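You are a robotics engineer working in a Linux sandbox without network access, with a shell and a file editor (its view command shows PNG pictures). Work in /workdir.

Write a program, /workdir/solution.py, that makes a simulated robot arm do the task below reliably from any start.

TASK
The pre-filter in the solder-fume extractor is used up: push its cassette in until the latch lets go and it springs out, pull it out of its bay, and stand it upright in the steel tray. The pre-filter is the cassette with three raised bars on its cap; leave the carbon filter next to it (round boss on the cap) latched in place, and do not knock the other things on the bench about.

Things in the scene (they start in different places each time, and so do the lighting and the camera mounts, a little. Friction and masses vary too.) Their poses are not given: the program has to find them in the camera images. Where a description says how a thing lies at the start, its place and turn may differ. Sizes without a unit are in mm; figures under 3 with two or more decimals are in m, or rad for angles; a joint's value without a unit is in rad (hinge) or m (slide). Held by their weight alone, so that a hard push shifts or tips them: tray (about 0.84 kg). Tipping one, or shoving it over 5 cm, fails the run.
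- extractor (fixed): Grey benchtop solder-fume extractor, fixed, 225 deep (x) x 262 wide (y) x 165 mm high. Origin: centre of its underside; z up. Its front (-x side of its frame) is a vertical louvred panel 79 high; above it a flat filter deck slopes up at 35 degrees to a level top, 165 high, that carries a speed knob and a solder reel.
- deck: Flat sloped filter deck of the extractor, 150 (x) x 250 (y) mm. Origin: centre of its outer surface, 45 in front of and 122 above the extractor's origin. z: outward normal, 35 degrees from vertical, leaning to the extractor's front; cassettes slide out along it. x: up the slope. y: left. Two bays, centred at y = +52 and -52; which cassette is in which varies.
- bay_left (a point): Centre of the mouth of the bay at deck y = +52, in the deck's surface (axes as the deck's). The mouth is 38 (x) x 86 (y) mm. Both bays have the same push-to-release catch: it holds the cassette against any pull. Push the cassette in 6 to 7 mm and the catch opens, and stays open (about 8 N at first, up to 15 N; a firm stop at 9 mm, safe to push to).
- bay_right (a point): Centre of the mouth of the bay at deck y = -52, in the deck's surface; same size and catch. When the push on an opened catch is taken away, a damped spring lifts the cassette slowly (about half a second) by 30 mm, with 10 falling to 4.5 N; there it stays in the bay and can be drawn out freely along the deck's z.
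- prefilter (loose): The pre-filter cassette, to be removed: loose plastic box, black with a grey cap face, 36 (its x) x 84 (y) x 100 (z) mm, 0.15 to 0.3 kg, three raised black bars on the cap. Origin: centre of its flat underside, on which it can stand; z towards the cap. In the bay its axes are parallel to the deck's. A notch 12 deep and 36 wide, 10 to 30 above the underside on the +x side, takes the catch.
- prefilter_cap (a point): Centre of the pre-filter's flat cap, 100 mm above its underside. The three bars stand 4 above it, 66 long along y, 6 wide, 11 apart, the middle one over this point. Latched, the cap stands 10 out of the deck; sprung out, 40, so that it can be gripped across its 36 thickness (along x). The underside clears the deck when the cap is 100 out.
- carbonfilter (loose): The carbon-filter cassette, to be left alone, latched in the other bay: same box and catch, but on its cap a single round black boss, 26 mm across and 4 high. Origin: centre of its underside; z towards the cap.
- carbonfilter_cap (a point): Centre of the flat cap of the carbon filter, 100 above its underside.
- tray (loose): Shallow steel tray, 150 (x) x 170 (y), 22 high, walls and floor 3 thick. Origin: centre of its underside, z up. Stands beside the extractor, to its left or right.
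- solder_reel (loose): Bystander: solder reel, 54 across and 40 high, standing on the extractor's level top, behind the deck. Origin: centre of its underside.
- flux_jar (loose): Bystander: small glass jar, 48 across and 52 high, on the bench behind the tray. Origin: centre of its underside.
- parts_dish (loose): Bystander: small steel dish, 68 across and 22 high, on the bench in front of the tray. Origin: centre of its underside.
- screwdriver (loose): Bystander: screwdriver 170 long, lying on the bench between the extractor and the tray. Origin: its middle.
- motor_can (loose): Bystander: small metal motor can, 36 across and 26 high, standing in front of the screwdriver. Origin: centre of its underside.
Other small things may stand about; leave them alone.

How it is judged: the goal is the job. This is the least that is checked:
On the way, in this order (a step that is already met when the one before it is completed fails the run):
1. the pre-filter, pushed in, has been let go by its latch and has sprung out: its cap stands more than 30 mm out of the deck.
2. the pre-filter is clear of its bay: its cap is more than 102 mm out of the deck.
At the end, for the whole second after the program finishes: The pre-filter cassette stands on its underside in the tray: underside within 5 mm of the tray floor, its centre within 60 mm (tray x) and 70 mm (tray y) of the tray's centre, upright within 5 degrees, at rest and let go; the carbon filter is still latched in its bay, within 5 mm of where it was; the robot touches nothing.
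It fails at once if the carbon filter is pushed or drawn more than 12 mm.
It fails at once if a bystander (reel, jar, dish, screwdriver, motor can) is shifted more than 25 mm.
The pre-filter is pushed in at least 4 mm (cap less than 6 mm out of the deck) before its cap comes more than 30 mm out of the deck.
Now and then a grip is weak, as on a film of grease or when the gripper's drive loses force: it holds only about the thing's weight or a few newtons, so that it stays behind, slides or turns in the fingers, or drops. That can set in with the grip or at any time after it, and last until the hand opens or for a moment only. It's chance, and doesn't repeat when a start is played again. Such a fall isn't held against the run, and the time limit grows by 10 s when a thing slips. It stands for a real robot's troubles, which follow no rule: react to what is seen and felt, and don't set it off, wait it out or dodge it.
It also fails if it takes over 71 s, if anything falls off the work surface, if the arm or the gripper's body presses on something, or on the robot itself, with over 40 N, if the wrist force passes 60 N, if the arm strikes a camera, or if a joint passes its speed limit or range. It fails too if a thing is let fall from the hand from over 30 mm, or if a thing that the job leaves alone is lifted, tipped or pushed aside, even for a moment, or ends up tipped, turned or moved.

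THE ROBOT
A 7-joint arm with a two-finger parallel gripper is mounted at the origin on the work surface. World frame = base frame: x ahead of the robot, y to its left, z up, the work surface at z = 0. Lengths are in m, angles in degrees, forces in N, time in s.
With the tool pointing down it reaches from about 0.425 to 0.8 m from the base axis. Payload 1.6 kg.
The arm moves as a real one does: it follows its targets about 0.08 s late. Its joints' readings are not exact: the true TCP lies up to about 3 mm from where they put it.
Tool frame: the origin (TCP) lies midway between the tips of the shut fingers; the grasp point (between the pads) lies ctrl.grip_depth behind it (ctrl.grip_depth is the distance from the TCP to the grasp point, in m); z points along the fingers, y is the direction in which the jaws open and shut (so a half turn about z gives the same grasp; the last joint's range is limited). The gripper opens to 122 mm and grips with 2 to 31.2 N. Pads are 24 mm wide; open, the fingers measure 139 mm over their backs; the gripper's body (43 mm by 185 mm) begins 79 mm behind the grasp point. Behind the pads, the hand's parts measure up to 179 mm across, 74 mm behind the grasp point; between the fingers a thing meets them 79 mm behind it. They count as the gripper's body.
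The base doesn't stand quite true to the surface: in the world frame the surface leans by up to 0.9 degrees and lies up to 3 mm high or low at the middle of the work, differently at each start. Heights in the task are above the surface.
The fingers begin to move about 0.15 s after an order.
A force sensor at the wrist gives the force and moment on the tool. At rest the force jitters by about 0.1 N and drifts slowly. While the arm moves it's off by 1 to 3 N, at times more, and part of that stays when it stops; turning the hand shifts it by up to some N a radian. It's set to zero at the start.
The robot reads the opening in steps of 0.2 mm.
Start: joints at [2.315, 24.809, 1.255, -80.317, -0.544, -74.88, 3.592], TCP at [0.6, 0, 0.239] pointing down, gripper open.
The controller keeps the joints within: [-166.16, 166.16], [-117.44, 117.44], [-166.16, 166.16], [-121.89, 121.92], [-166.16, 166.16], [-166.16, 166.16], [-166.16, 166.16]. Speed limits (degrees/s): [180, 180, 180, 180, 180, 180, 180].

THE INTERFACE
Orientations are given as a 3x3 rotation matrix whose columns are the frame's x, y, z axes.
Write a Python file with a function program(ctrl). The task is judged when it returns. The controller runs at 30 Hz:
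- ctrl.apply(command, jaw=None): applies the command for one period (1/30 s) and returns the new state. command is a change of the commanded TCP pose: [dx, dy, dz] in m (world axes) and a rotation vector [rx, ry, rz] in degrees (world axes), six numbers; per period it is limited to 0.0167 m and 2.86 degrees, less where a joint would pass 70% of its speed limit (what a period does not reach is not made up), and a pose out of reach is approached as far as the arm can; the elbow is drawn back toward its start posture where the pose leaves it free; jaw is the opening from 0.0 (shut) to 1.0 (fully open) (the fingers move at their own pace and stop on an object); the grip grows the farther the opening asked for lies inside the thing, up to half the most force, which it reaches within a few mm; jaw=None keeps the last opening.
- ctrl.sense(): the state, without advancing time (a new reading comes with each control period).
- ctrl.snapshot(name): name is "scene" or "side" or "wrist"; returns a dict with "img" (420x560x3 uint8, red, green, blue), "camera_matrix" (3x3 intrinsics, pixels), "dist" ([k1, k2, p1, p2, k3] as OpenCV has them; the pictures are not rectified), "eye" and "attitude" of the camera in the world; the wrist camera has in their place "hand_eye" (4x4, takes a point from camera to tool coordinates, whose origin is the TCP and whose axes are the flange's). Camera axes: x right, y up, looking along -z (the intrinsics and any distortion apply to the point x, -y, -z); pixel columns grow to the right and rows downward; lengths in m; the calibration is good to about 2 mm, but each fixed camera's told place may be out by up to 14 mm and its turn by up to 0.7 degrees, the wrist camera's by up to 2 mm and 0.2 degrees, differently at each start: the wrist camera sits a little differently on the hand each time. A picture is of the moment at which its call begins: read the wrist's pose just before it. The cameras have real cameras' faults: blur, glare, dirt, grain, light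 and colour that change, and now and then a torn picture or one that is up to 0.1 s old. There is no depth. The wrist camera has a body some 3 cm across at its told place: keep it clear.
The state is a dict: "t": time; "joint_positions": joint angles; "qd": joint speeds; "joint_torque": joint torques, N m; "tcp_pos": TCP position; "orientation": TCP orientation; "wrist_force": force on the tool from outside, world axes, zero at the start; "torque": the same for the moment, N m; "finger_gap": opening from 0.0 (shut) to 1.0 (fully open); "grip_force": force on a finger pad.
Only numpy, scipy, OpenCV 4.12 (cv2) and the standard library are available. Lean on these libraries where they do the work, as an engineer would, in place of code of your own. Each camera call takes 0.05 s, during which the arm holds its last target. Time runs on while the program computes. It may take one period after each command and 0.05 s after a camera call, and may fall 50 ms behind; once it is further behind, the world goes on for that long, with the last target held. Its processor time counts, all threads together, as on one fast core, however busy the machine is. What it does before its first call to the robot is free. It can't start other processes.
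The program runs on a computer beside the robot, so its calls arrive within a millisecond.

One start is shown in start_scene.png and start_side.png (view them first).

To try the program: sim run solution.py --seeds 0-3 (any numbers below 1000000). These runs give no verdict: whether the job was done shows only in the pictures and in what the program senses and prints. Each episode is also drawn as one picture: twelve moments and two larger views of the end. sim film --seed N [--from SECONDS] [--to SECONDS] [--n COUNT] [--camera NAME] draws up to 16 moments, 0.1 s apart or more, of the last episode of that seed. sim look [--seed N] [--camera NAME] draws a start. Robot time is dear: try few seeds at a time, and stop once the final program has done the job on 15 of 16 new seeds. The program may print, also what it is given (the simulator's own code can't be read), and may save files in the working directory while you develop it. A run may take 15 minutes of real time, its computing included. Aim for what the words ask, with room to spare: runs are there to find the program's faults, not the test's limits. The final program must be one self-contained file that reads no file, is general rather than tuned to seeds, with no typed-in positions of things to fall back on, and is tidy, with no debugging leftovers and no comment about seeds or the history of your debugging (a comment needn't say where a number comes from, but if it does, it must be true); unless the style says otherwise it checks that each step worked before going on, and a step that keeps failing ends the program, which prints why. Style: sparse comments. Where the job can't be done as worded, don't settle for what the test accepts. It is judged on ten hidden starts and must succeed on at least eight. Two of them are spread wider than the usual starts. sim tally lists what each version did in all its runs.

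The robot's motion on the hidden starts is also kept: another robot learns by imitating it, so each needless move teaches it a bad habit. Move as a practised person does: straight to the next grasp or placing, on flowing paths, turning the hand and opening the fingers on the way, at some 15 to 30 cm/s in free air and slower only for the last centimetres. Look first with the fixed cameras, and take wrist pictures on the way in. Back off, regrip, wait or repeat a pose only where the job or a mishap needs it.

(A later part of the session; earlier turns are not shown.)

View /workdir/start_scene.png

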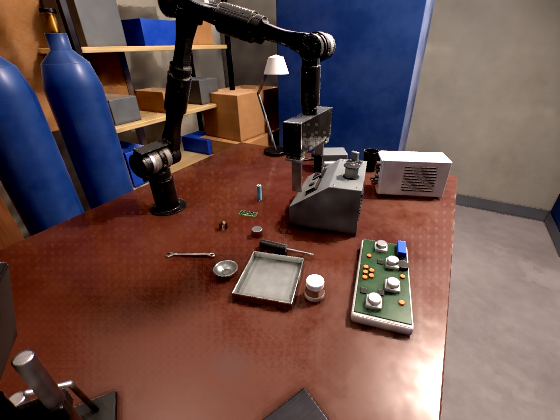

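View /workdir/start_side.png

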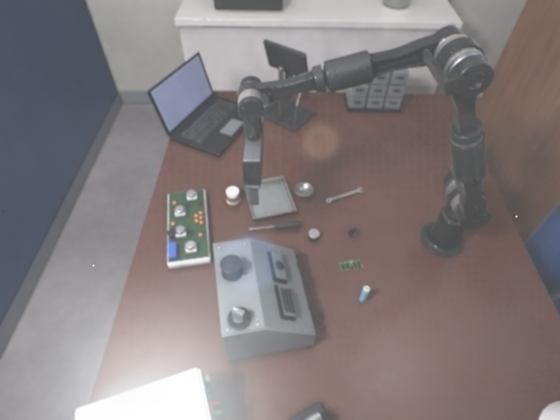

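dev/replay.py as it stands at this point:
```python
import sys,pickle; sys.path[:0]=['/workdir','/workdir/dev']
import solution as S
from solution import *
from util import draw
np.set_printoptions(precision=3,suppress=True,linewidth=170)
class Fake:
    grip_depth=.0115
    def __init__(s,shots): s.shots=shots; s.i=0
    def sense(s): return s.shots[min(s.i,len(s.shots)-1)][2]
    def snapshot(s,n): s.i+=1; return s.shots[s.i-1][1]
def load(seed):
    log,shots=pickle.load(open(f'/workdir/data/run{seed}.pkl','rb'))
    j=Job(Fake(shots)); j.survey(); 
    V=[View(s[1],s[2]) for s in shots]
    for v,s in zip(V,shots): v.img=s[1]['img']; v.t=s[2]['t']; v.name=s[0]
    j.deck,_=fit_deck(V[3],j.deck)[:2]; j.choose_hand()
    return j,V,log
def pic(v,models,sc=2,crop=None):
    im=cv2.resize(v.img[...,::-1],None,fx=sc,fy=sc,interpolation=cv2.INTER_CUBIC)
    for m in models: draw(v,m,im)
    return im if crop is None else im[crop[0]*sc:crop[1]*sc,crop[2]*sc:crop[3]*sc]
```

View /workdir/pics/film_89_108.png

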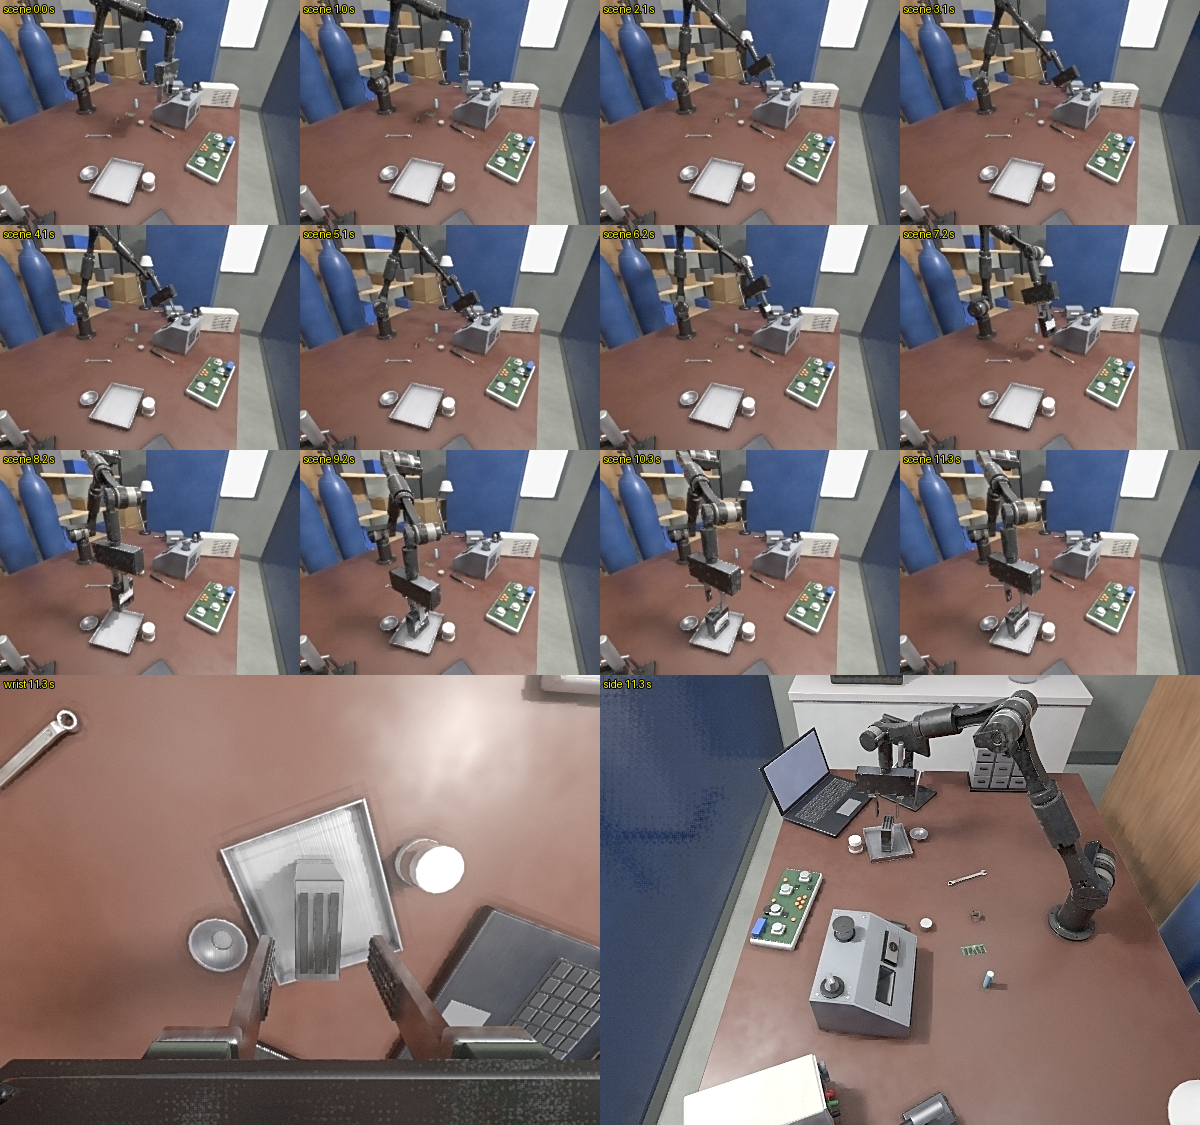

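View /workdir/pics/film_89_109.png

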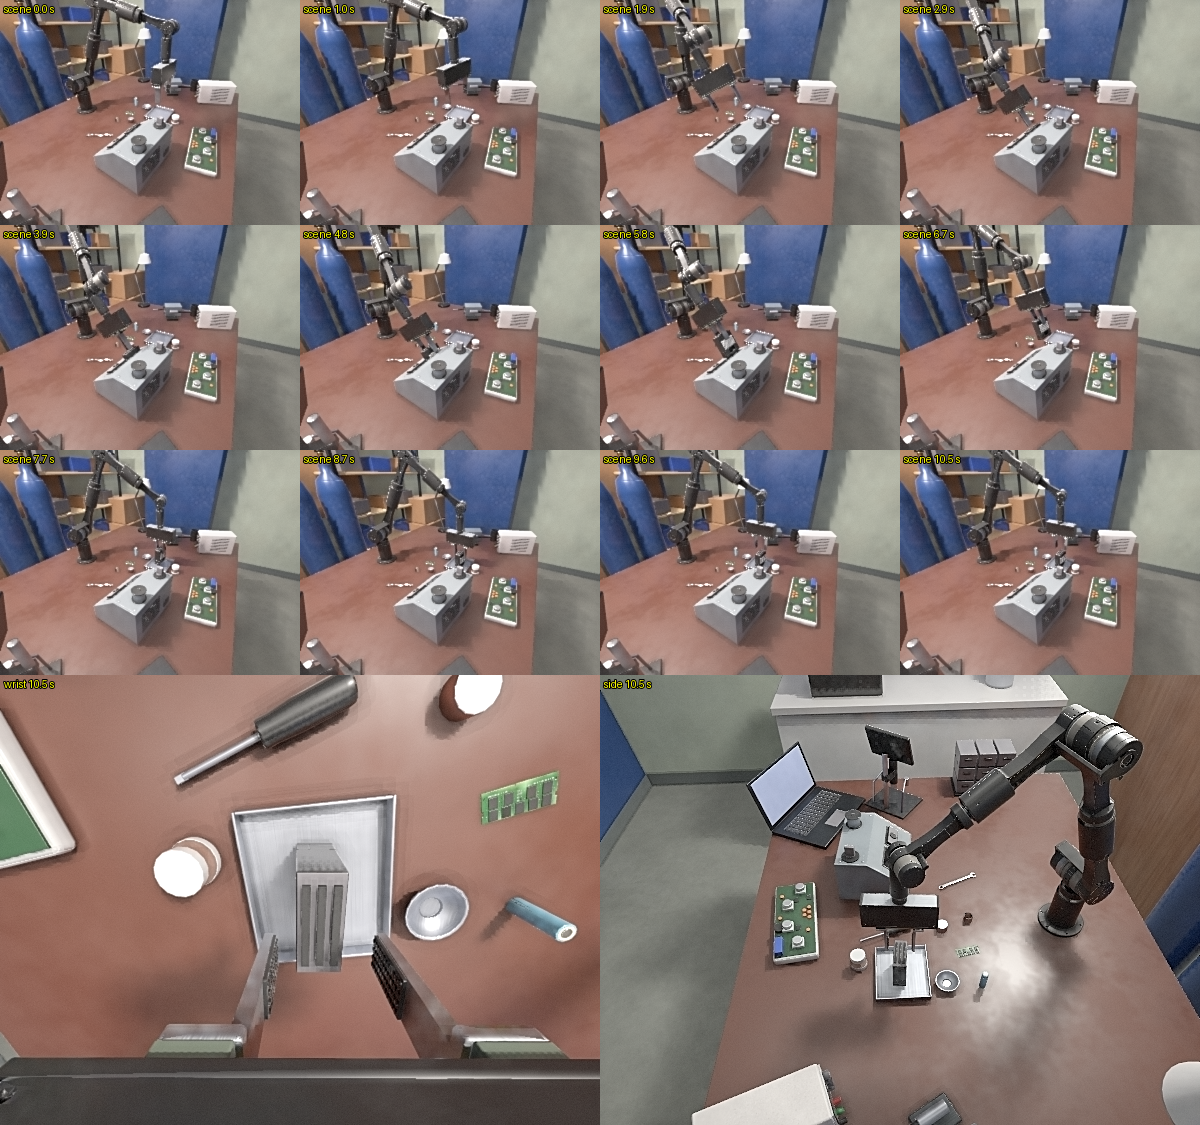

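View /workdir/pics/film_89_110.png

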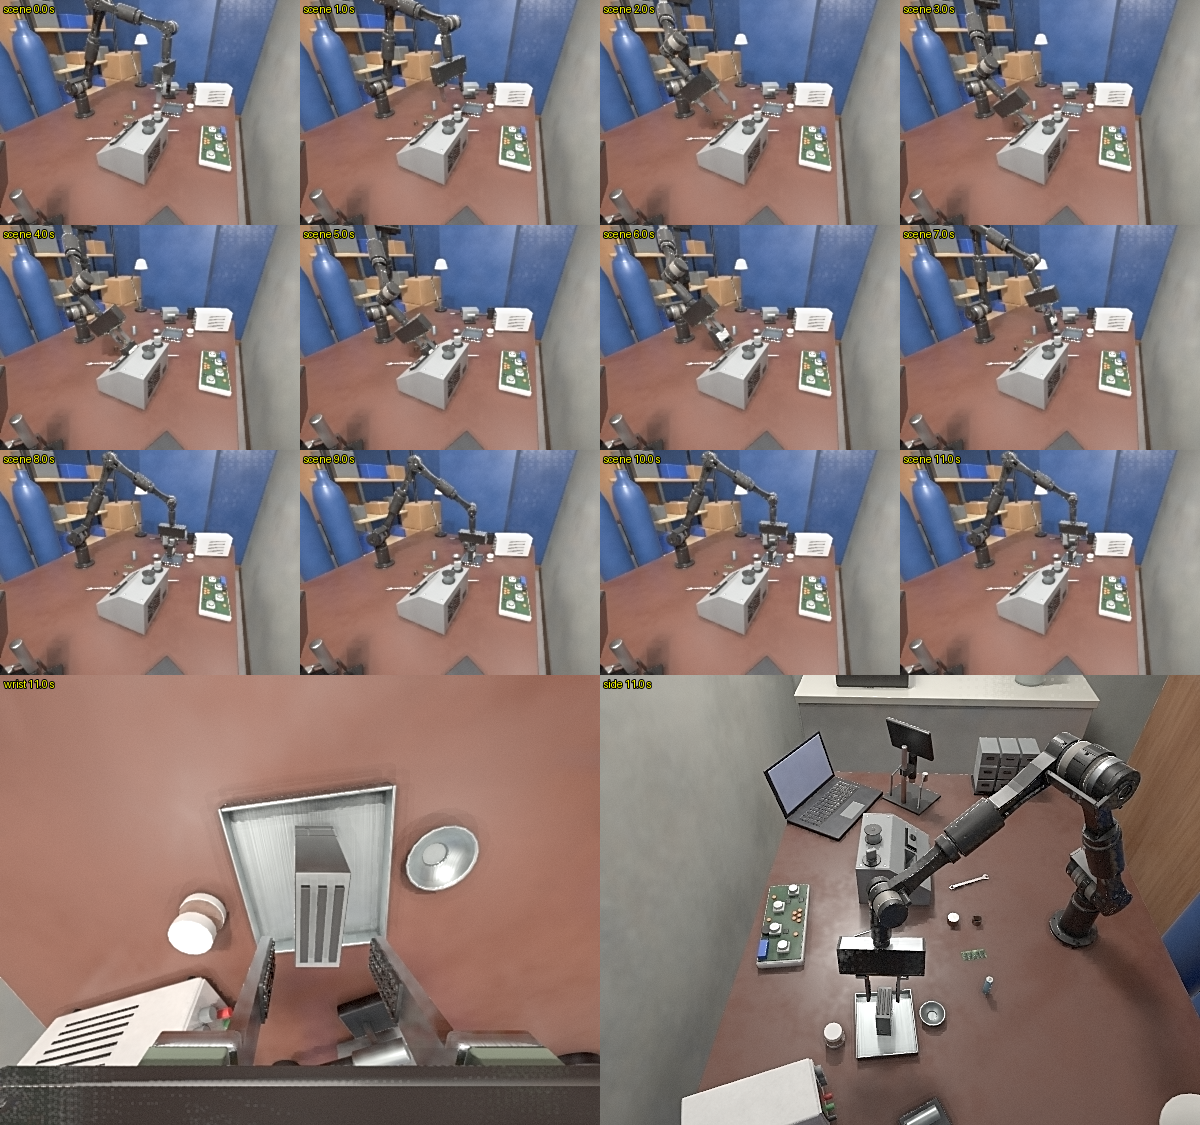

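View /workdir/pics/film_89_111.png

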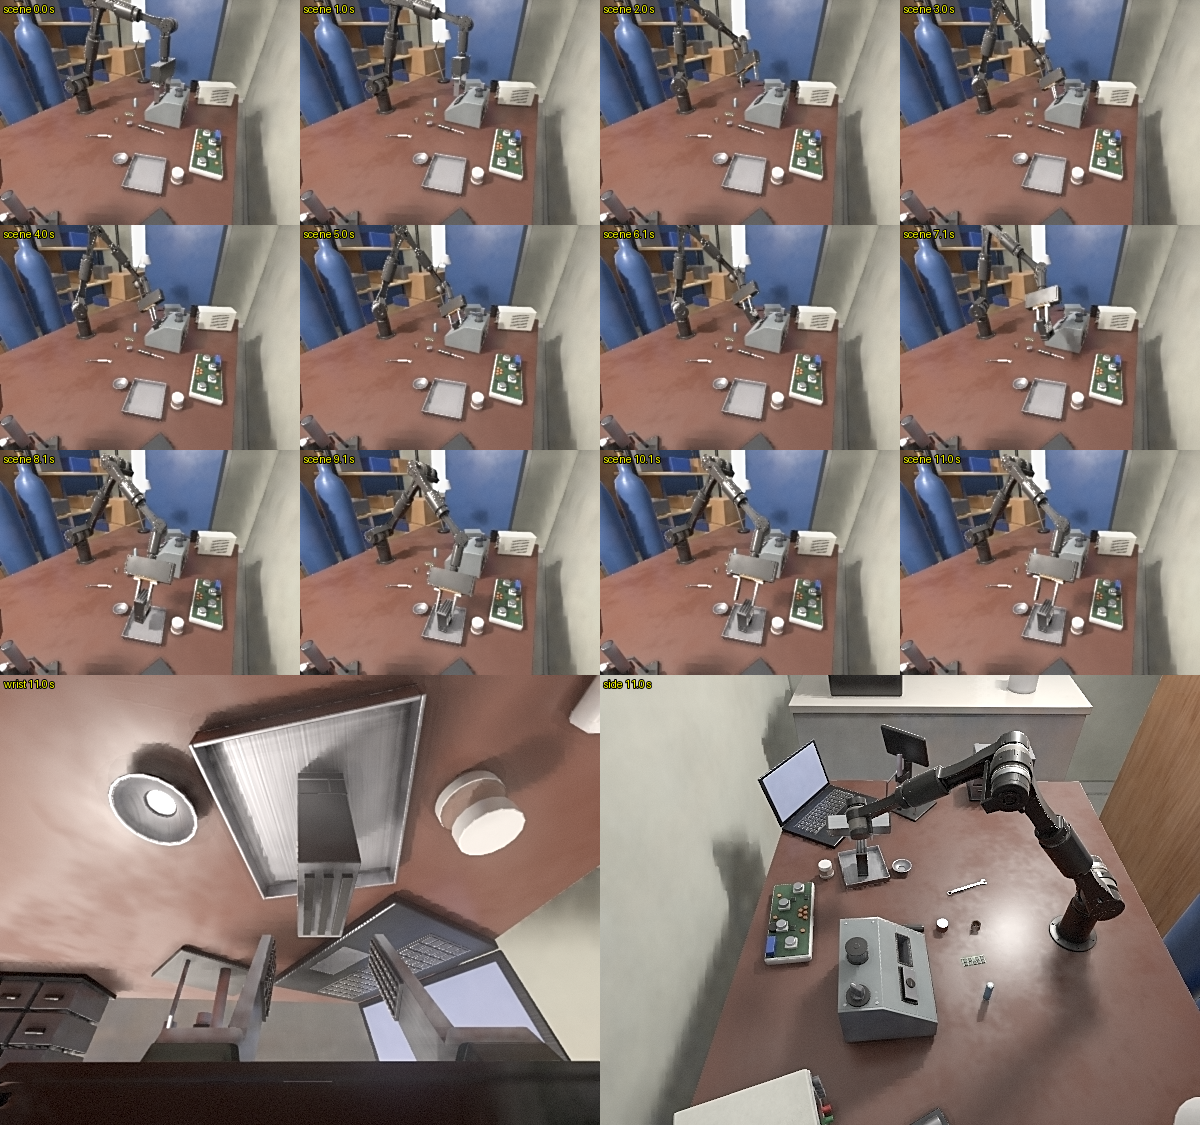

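```bash
cd /workdir && sim film --seed 109 --from 5.5 --to 7.5 --n 4 --camera side; sim run solution.py --seeds 112-115
```

```text
picture: /workdir/pics/part_2_109.png
seed 112: ran (11.25 s, 0.33 s of it while the program computed)
  peaks (forces smoothed over 0.04 s; joint_speed as a share of its limit): {'wrist_N': 24.1, 'joint_speed': 0.35}
  printed:
    The pre-filter stands in the tray.
seed 113: ran (10.97 s, 0.36 s of it while the program computed)
  peaks (forces smoothed over 0.04 s; joint_speed as a share of its limit): {'wrist_N': 21.57, 'joint_speed': 0.3}
  printed:
    The pre-filter stands in the tray.
seed 114: ran (13.21 s, 0.42 s of it while the program computed)
  peaks (forces smoothed over 0.04 s; joint_speed as a share of its limit): {'wrist_N': 22.51, 'joint_speed': 0.42}
  printed:
    The pre-filter slips in the fingers.
    The pre-filter stands in the tray.
seed 115: ran (11.39 s, 0.34 s of it while the program computed)
  peaks (forces smoothed over 0.04 s; joint_speed as a share of its limit): {'wrist_N': 21.74, 'joint_speed': 0.38}
  printed:
    The pre-filter stands in the tray.
seed 112 drawn, picture: /workdir/pics/film_93_112.png
seed 113 drawn, picture: /workdir/pics/film_93_113.png
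seed 114 drawn, picture: /workdir/pics/film_93_114.png
seed 115 drawn, picture: /workdir/pics/film_93_115.png
4 run
```

View /workdir/pics/part_2_109.png

View /workdir/pics/film_93_112.png

View /workdir/pics/film_93_113.png

View /workdir/pics/film_93_114.png

View /workdir/pics/film_93_115.png

```bash
cd /workdir && sim film --seed 114 --from 4.8 --to 8.4 --n 12 --camera wrist; sim tally; md5sum solution.py
```

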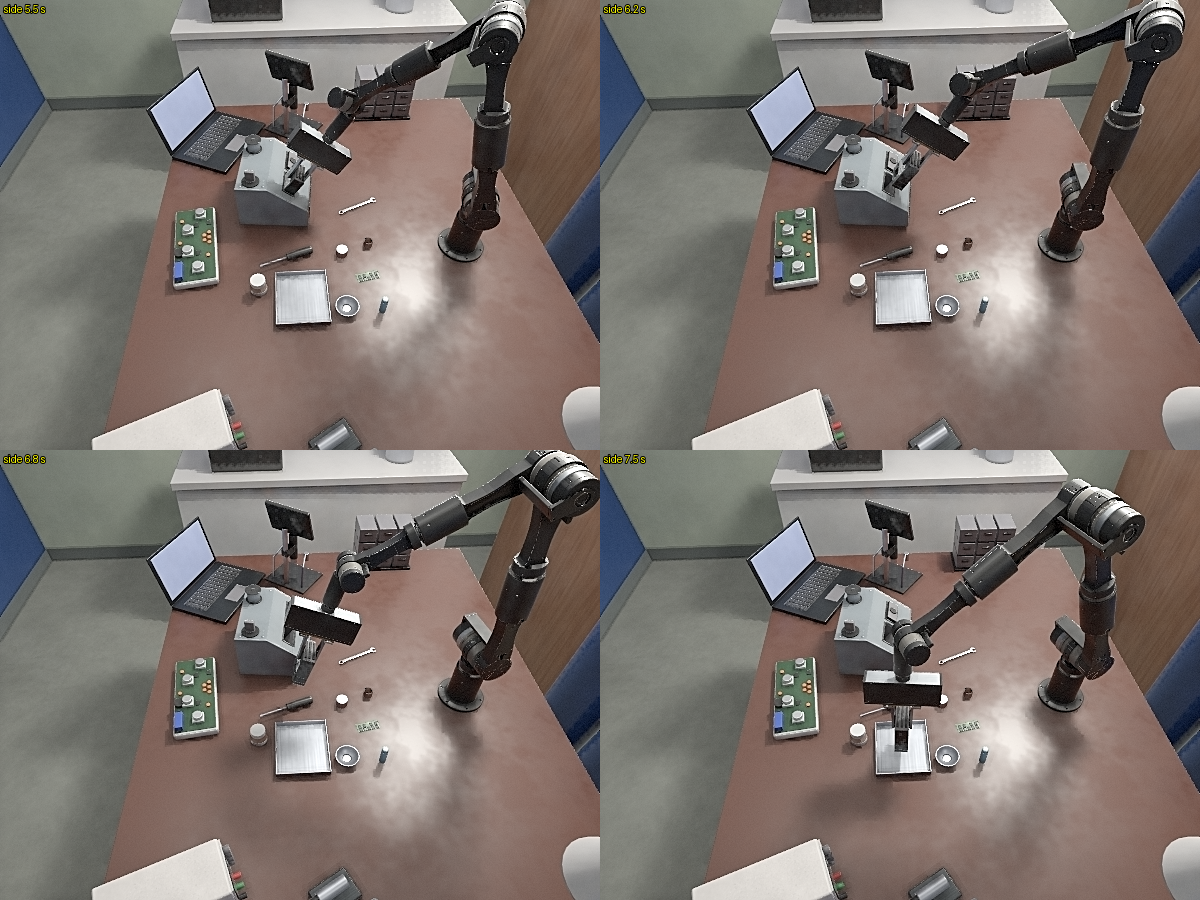

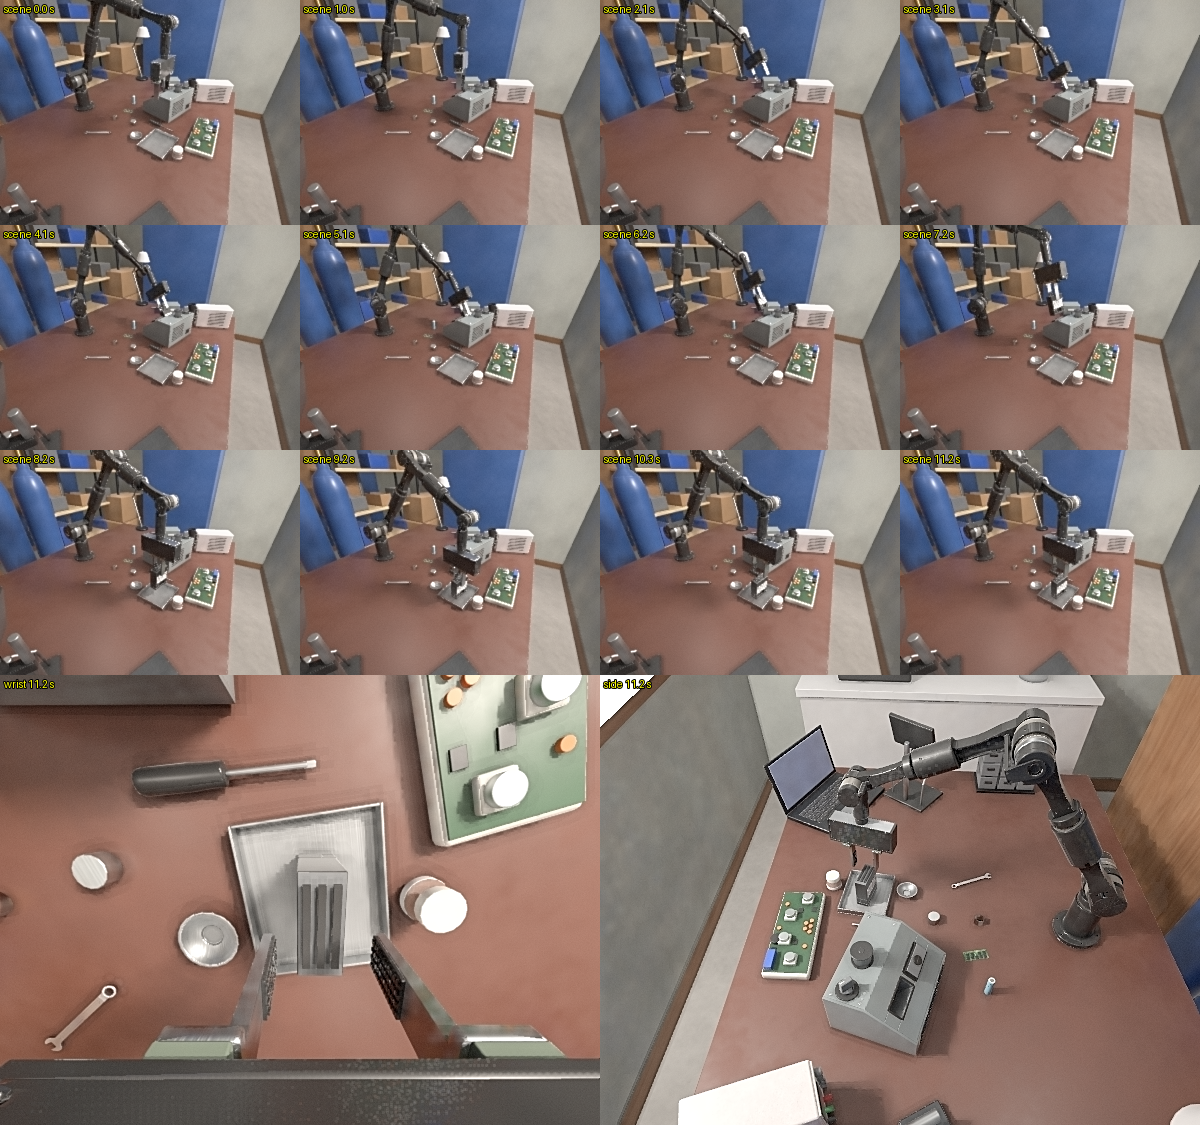

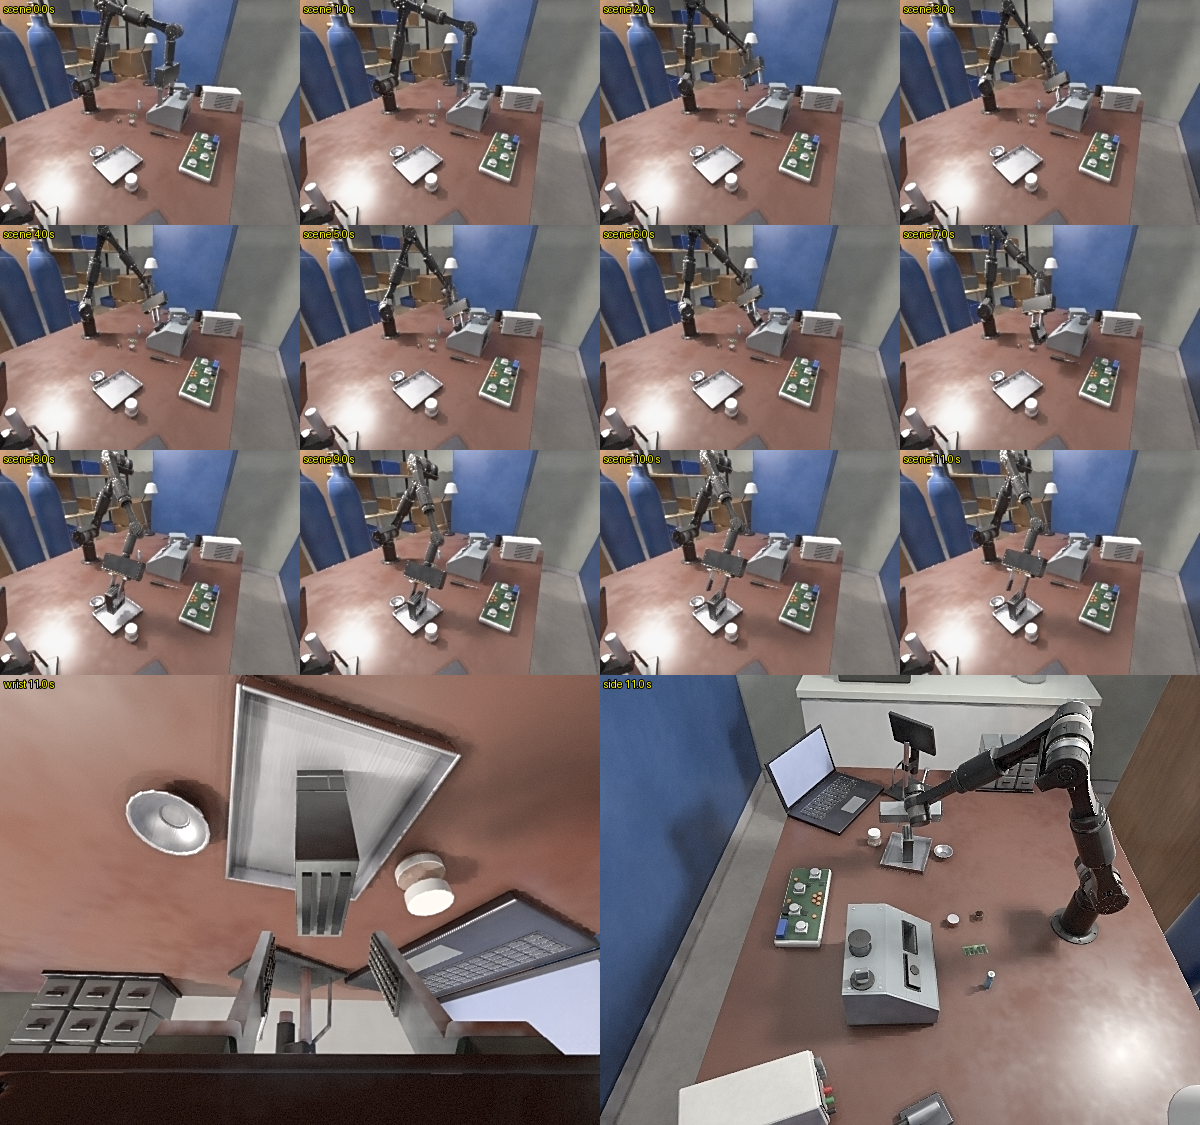

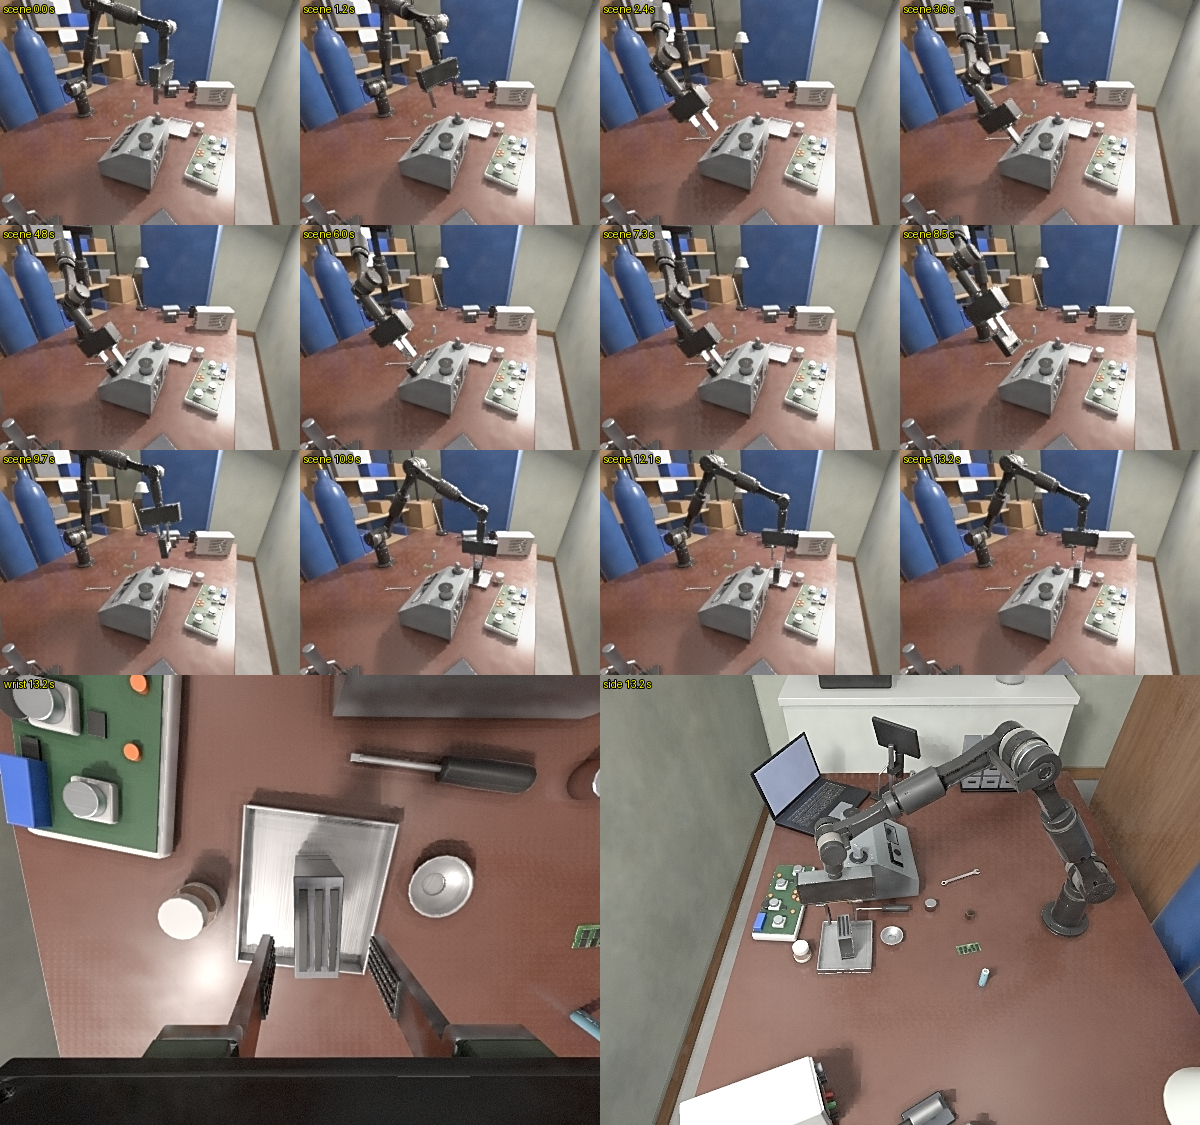

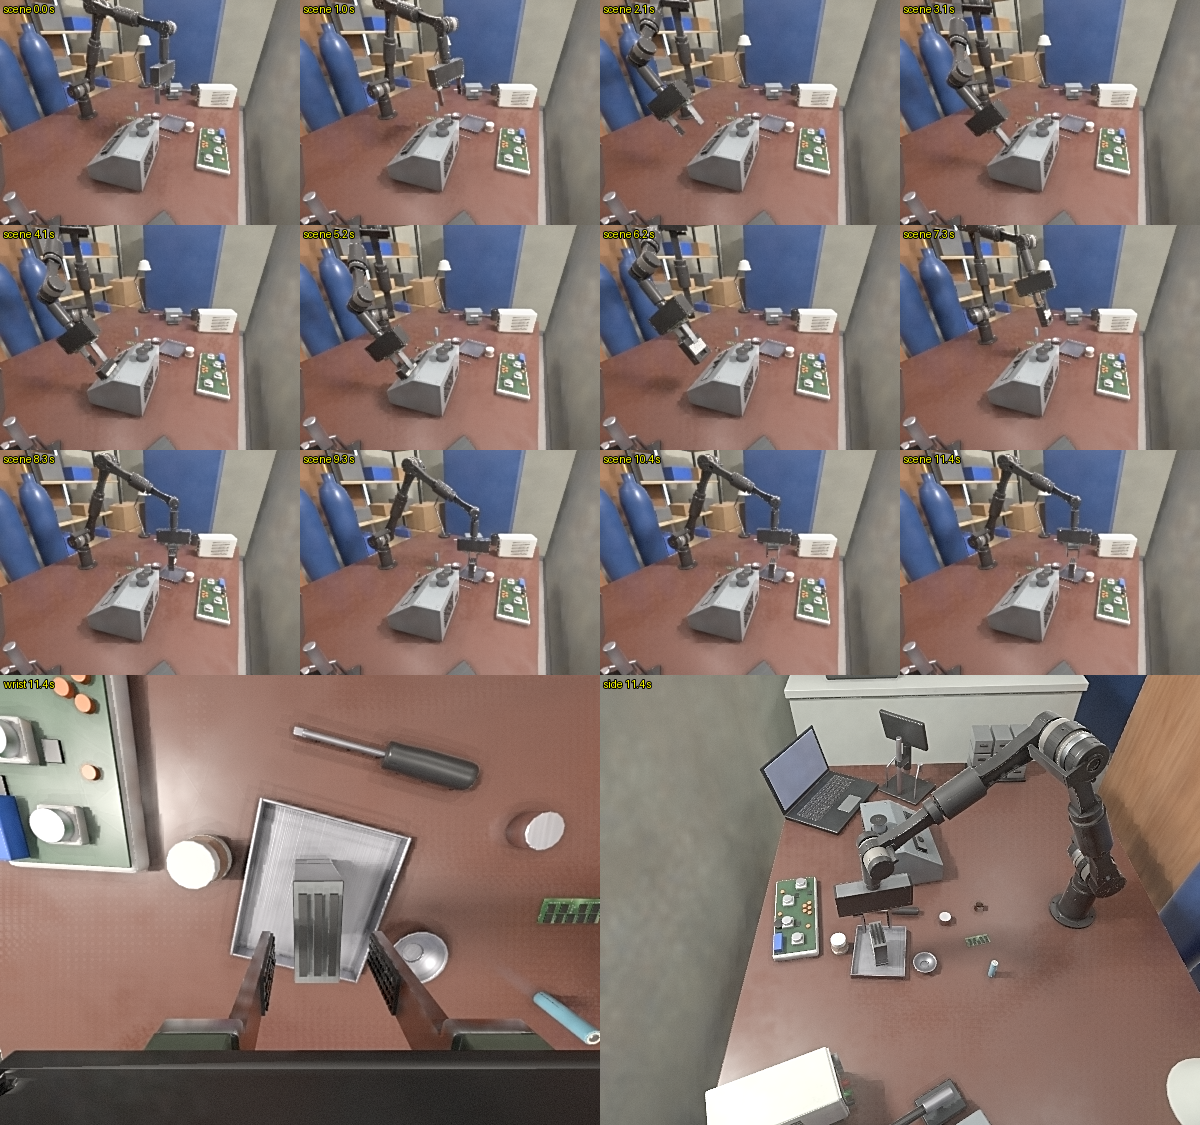

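```text
picture: /workdir/pics/part_3_114.png
versions 1-4: 29 runs
version 5, dev/w.py: 2 runs, on seeds 2-3; peak wrist force 47 N, highest fall 0 mm, largest shift of a thing to be left alone 0 mm
version 6, dev/w.py: 4 runs, on seeds 2-5; peak wrist force 22 N, highest fall 0 mm, largest shift of a thing to be left alone 0 mm
version 7, dev/w.py: 8 runs, on seeds 6-13; peak wrist force 32 N, highest fall 80 mm, largest shift of a thing to be left alone 0 mm
version 8, dev/w.py: 8 runs, on seeds 14-21; peak wrist force 28 N, highest fall 93 mm, largest shift of a thing to be left alone 94 mm
version 9, dev/w.py: 4 runs, on seeds 24-27; peak wrist force 24 N, highest fall 57 mm, largest shift of a thing to be left alone 194 mm
version 10, dev/w.py: 1 runs, on seeds 26; peak wrist force 34 N, highest fall 0 mm, largest shift of a thing to be left alone 0 mm
version 11, dev/w.py: 6 runs, on seeds 28-33; peak wrist force 24 N, highest fall 105 mm, largest shift of a thing to be left alone 281 mm
version 12, dev/w.py: 6 runs, on seeds 0,28,34-37; peak wrist force 24 N, highest fall 0 mm, largest shift of a thing to be left alone 0 mm
version 13, dev/w.py: 4 runs, on seeds 38-41; peak wrist force 33 N, highest fall 48 mm, largest shift of a thing to be left alone 4 mm
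version 14, dev/w.py: 3 runs, on seeds 42-44; peak wrist force 23 N, highest fall 48 mm, largest shift of a thing to be left alone 0 mm
version 15, dev/w.py: 2 runs, on seeds 38,40; peak wrist force 25 N, highest fall 0 mm, largest shift of a thing to be left alone 0 mm
version 16, solution.py as it stands: 16 runs, on seeds 100-115; peak wrist force 28 N, highest fall 0 mm, largest shift of a thing to be left alone 0 mm
802c79e448701261eeb6f1f47c5474ec  solution.py
```

View /workdir/pics/part_3_114.png

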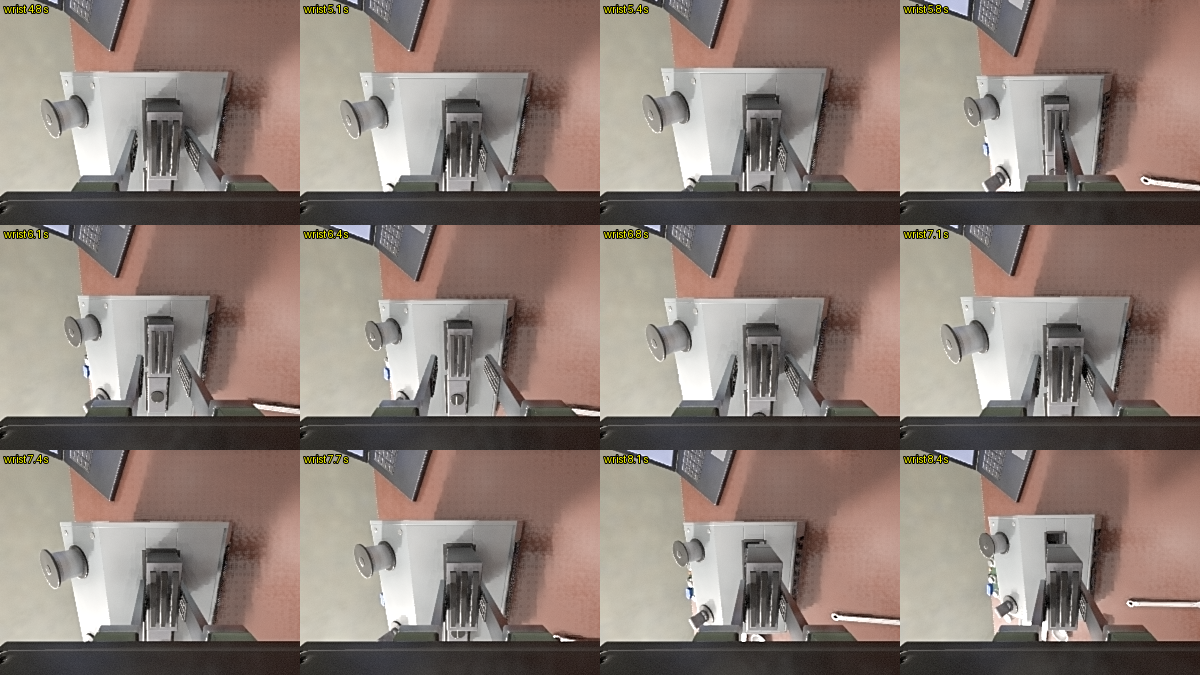

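```bash
cd /workdir && python3 - <<'E'
import pickle,numpy as np
for s in list(range(6,22))+[24,25,27,28,29,30,31,32,33]:
    log,shots=pickle.load(open(f'data/run{s}.pkl','rb'))
    t=np.array([l[0]['t'] for l in log]); gap=np.array([l[0]['finger_gap'] for l in log])*122; gf=np.array([l[0]['grip_force'] for l in log])
    jaw=[(-1 if l[2] is None else round(l[2]*122,1)) for l in log]
    ch=[(round(t[i],1),jaw[i]) for i in range(1,len(jaw)) if jaw[i]!=jaw[i-1]]
    held=(gf>4)&(gap>30)
    rel=[(round(t[i],1),round(log[i][0]['tcp_pos'][2],3),jaw[i]) for i in range(1,len(t)) if held[i-1] and not held[i]]
    print(s,'T %.1f'%t[-1],'release',[(float(a),float(b),c) for a,b,c in rel],'\n    jaw',[(float(a),float(b)) for a,b in ch][:14])
E
sim tally --help 2>&1 | head
```

```text
6 T 9.4 release [(6.9, 0.273, 36.6), (8.7, 0.08, np.float64(60.0))] 
    jaw [(3.6, 60.0), (4.7, 0.0), (6.8, 36.6), (7.1, 0.0), (8.6, 60.0)]
7 T 9.9 release [(7.1, 0.23, 36.6), (9.2, 0.081, np.float64(60.0))] 
    jaw [(3.9, 60.0), (5.0, 0.0), (7.0, 36.6), (7.3, 0.0), (9.1, 60.0)]
8 T 8.6 release [(7.2, 0.233, 36.6)] 
    jaw [(3.7, 60.0), (4.8, 0.0), (7.1, 36.6), (7.4, 0.0), (7.8, 110.0)]
9 T 10.2 release [(6.9, 0.256, 36.6), (9.4, 0.07, np.float64(60.0))] 
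    jaw [(3.6, 60.0), (4.6, 0.0), (6.7, 36.6), (7.1, 0.0), (9.3, 60.0)]
10 T 9.8 release [(5.8, 0.206, 36.6), (9.1, 0.068, np.float64(60.0))] 
    jaw [(3.4, 60.0), (4.5, 0.0), (5.7, 36.6), (6.0, 0.0), (8.9, 60.0)]
11 T 9.6 release [(5.8, 0.198, 36.6), (8.8, 0.069, np.float64(60.0))] 
    jaw [(3.5, 60.0), (4.5, 0.0), (5.6, 36.6), (6.0, 0.0), (8.7, 60.0)]
12 T 9.0 release [(7.8, 0.109, 36.6), (8.3, 0.098, np.float64(60.0))] 
    jaw [(3.8, 60.0), (4.9, 0.0), (7.6, 36.6), (8.0, 0.0), (8.1, 60.0)]
13 T 9.5 release [(7.1, 0.212, 36.6), (8.8, 0.09, np.float64(60.0))] 
    jaw [(3.8, 60.0), (4.9, 0.0), (7.0, 36.6), (7.3, 0.0), (8.7, 60.0)]
14 T 11.5 release [(5.0, 0.129, 0.0), (10.8, 0.07, np.float64(60.0))] 
    jaw [(3.5, 60.0), (4.5, 0.0), (5.6, 60.0), (6.4, 0.0), (6.5, 42.0), (6.9, 0.0), (10.6, 60.0)]
15 T 7.7 release [(6.3, 0.235, 42.0)] 
    jaw [(3.5, 60.0), (4.5, 0.0), (6.1, 42.0), (6.5, 0.0), (6.9, 110.0)]
16 T 8.1 release [(6.7, 0.207, 42.0)] 
    jaw [(3.8, 60.0), (4.8, 0.0), (6.6, 42.0), (7.0, 0.0), (7.4, 110.0)]
17 T 16.2 release [(6.9, 0.134, 60.0), (10.0, 0.133, 60.0), (15.5, 0.071, np.float64(60.0))] 
    jaw [(3.5, 60.0), (4.6, 0.0), (6.8, 60.0), (7.6, 0.0), (9.9, 60.0), (10.7, 0.0), (15.3, 60.0)]
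18 T 12.5 release [(6.9, 0.13, 42.0), (11.8, 0.073, np.float64(60.0))] 
    jaw [(3.7, 60.0), (4.8, 0.0), (6.7, 42.0), (7.0, 60.0), (7.8, 0.0), (11.6, 60.0)]
19 T 7.6 release [(6.2, 0.204, 42.0)] 
    jaw [(3.8, 60.0), (4.9, 0.0), (6.1, 42.0), (6.5, 0.0), (6.9, 110.0)]
20 T 8.8 release [(7.3, 0.184, 42.0)] 
    jaw [(3.6, 60.0), (4.6, 0.0), (7.2, 42.0), (7.6, 0.0), (8.0, 110.0)]
21 T 12.4 release [(6.9, 0.13, 60.0), (11.6, 0.077, np.float64(60.0))] 
    jaw [(3.5, 60.0), (4.5, 0.0), (6.7, 60.0), (7.6, 0.0), (11.5, 60.0)]
24 T 7.6 release [(6.2, 0.21, 42.0)] 
    jaw [(3.7, 60.0), (4.7, 0.0), (6.0, 42.0), (6.4, 0.0), (6.8, 110.0)]
25 T 25.1 release [(6.6, 0.241, 42.0), (15.4, 0.016, np.float64(108.0)), (24.4, 0.074, np.float64(108.0))] 
    jaw [(3.6, 60.0), (4.7, 0.0), (6.4, 42.0), (6.8, 0.0), (7.2, 110.0), (8.6, 108.0), (11.6, 0.0), (15.3, 108.0), (16.2, 110.0), (18.1, 108.0), (20.9, 0.0), (24.3, 108.0)]
27 T 16.8 release [(7.3, 0.181, 42.0), (16.1, 0.08, np.float64(108.0))] 
    jaw [(3.7, 60.0), (4.7, 0.0), (7.2, 42.0), (7.6, 0.0), (8.0, 110.0), (9.8, 108.0), (12.6, 0.0), (16.0, 108.0)]
28 T 10.1 release [(9.4, 0.076, np.float64(60.0))] 
    jaw [(1.8, 0.0), (3.6, 60.0), (4.7, 0.0), (9.3, 60.0)]
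29 T 16.3 release [(6.6, 0.23, 42.0), (15.6, 0.079, np.float64(108.0))] 
    jaw [(3.7, 60.0), (4.7, 0.0), (6.4, 42.0), (6.8, 0.0), (7.2, 110.0), (9.0, 108.0), (12.0, 0.0), (15.4, 108.0)]
30 T 23.6 release [(6.3, 0.212, 42.0), (16.2, 0.015, np.float64(108.0)), (22.8, 0.071, np.float64(108.0))] 
    jaw [(3.8, 60.0), (4.8, 0.0), (6.2, 42.0), (6.6, 0.0), (7.0, 110.0), (8.8, 108.0), (12.2, 0.0), (16.0, 108.0), (19.2, 0.0), (22.7, 108.0)]
31 T 7.9 release [(6.6, 0.232, 42.0)] 
    jaw [(3.7, 60.0), (4.7, 0.0), (6.5, 42.0), (6.9, 0.0), (7.3, 110.0)]
32 T 17.0 release [(6.4, 0.21, 42.0), (16.3, 0.072, np.float64(108.0))] 
    jaw [(3.8, 60.0), (4.8, 0.0), (6.2, 42.0), (6.6, 0.0), (7.0, 110.0), (8.7, 108.0), (12.2, 0.0), (16.2, 108.0)]
33 T 16.5 release [(7.0, 0.226, 42.0), (15.8, 0.071, np.float64(108.0))] 
    jaw [(3.8, 60.0), (4.9, 0.0), (6.8, 42.0), (7.2, 0.0), (7.6, 110.0), (9.4, 108.0), (12.3, 0.0), (15.7, 108.0)]
usage: sim tally [-h] [program]

positional arguments:
  program

options:
  -h, --help  show this help message and exit
```

```bash
cd /workdir && cat > dev/t15.py <<'E'
from replay import *
import time
class Kin:
    def __init__(s,st,block): s.st=dict(st); s.st['wrist_force']=np.zeros(3); s.block=block
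    def sense(s): return s.st
    def apply(s,c,jaw=None):
        st=dict(s.st); st['tcp_pos']=st['tcp_pos']+c[:3]; st['orientation']=turn(np.radians(c[3:]))@st['orientation']
        if jaw is not None: st['finger_gap']=max(jaw,.084/.122); st['grip_force']=15. if jaw==0 else 0.
        st['qd']=np.zeros(7); st['wrist_force']=Z*(10. if s.block and st['tcp_pos'][2]<.045 else 0.)
        s.st=st; return st
for seed in (27,29,32,33,25,30):
  for block in (0,1):
    j,V,log=load(seed); k=[i for i,v in enumerate(V) if v.name=='scene'][1]
    st=[l[0] for l in log if l[0]['t']>=V[k].t][0]
    j.arm=Arm(Kin(st,block)); j.arm.base=j.arm.goal=j.arm.sent=j.arm.pose
    n=[0]
    def look(name='wrist'):
        i=n[0]; n[0]+=1
        return V[k+i] if i<3 else V[k+3+i%3]
    j.arm.look=look
    t=time.process_time()
    try:
        c=j.search(); out=[]
        for _ in range(4):
            held,up=j.pick_up(c); out.append((None if held is None else held.p.round(3).tolist(),up.tolist()))
            if held: break
        print(seed,block,c.p,out,'%.1fs'%(time.process_time()-t))
    except Failure as e: print(seed,block,out,'Stopped:',e)
E
python3 dev/t15.py; md5sum solution.py
```

```text
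27 0 [0.518 0.314 0.031] [([0.017, -0.0, 0.014], [0.0, 0.0, 1.0])] 0.7s
27 1 [(None, [0.0, 0.0, 1.0]), (None, [1.0, 0.0, 0.0])] Stopped: other things keep the fingers from the fallen pre-filter
29 0 [ 0.408 -0.115  0.018] [([0.017, 0.0, 0.014], [0.0, 0.0, 1.0])] 0.7s
29 1 [(None, [0.0, 0.0, 1.0]), (None, [1.0, 0.0, 0.0])] Stopped: other things keep the fingers from the fallen pre-filter
32 0 [ 0.272 -0.02   0.019] [([-0.016, 0.0, 0.005], [0.0, 0.0, 1.0])] 0.6s
32 1 [(None, [0.0, 0.0, 1.0]), (None, [0.0, 0.0, 1.0])] Stopped: other things keep the fingers from the fallen pre-filter
33 0 [0.609 0.161 0.023] [([0.017, 0.0, 0.014], [0.0, 0.0, 1.0])] 0.7s
33 1 [(None, [0.0, 0.0, 1.0]), (None, [1.0, 0.0, 0.0])] Stopped: other things keep the fingers from the fallen pre-filter
25 0 [ 0.342 -0.11   0.022] [([-0.01, 0.0, -0.003], [1.0, 0.0, 0.0])] 0.7s
25 1 [(None, [1.0, 0.0, 0.0]), (None, [1.0, 0.0, 0.0])] Stopped: other things keep the fingers from the fallen pre-filter
30 0 [0.329 0.143 0.015] [([-0.01, 0.0, -0.003], [1.0, 0.0, 0.0])] 0.7s
30 1 [(None, [1.0, 0.0, 0.0]), (None, [1.0, 0.0, 0.0])] Stopped: other things keep the fingers from the fallen pre-filter
802c79e448701261eeb6f1f47c5474ec  solution.py
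```

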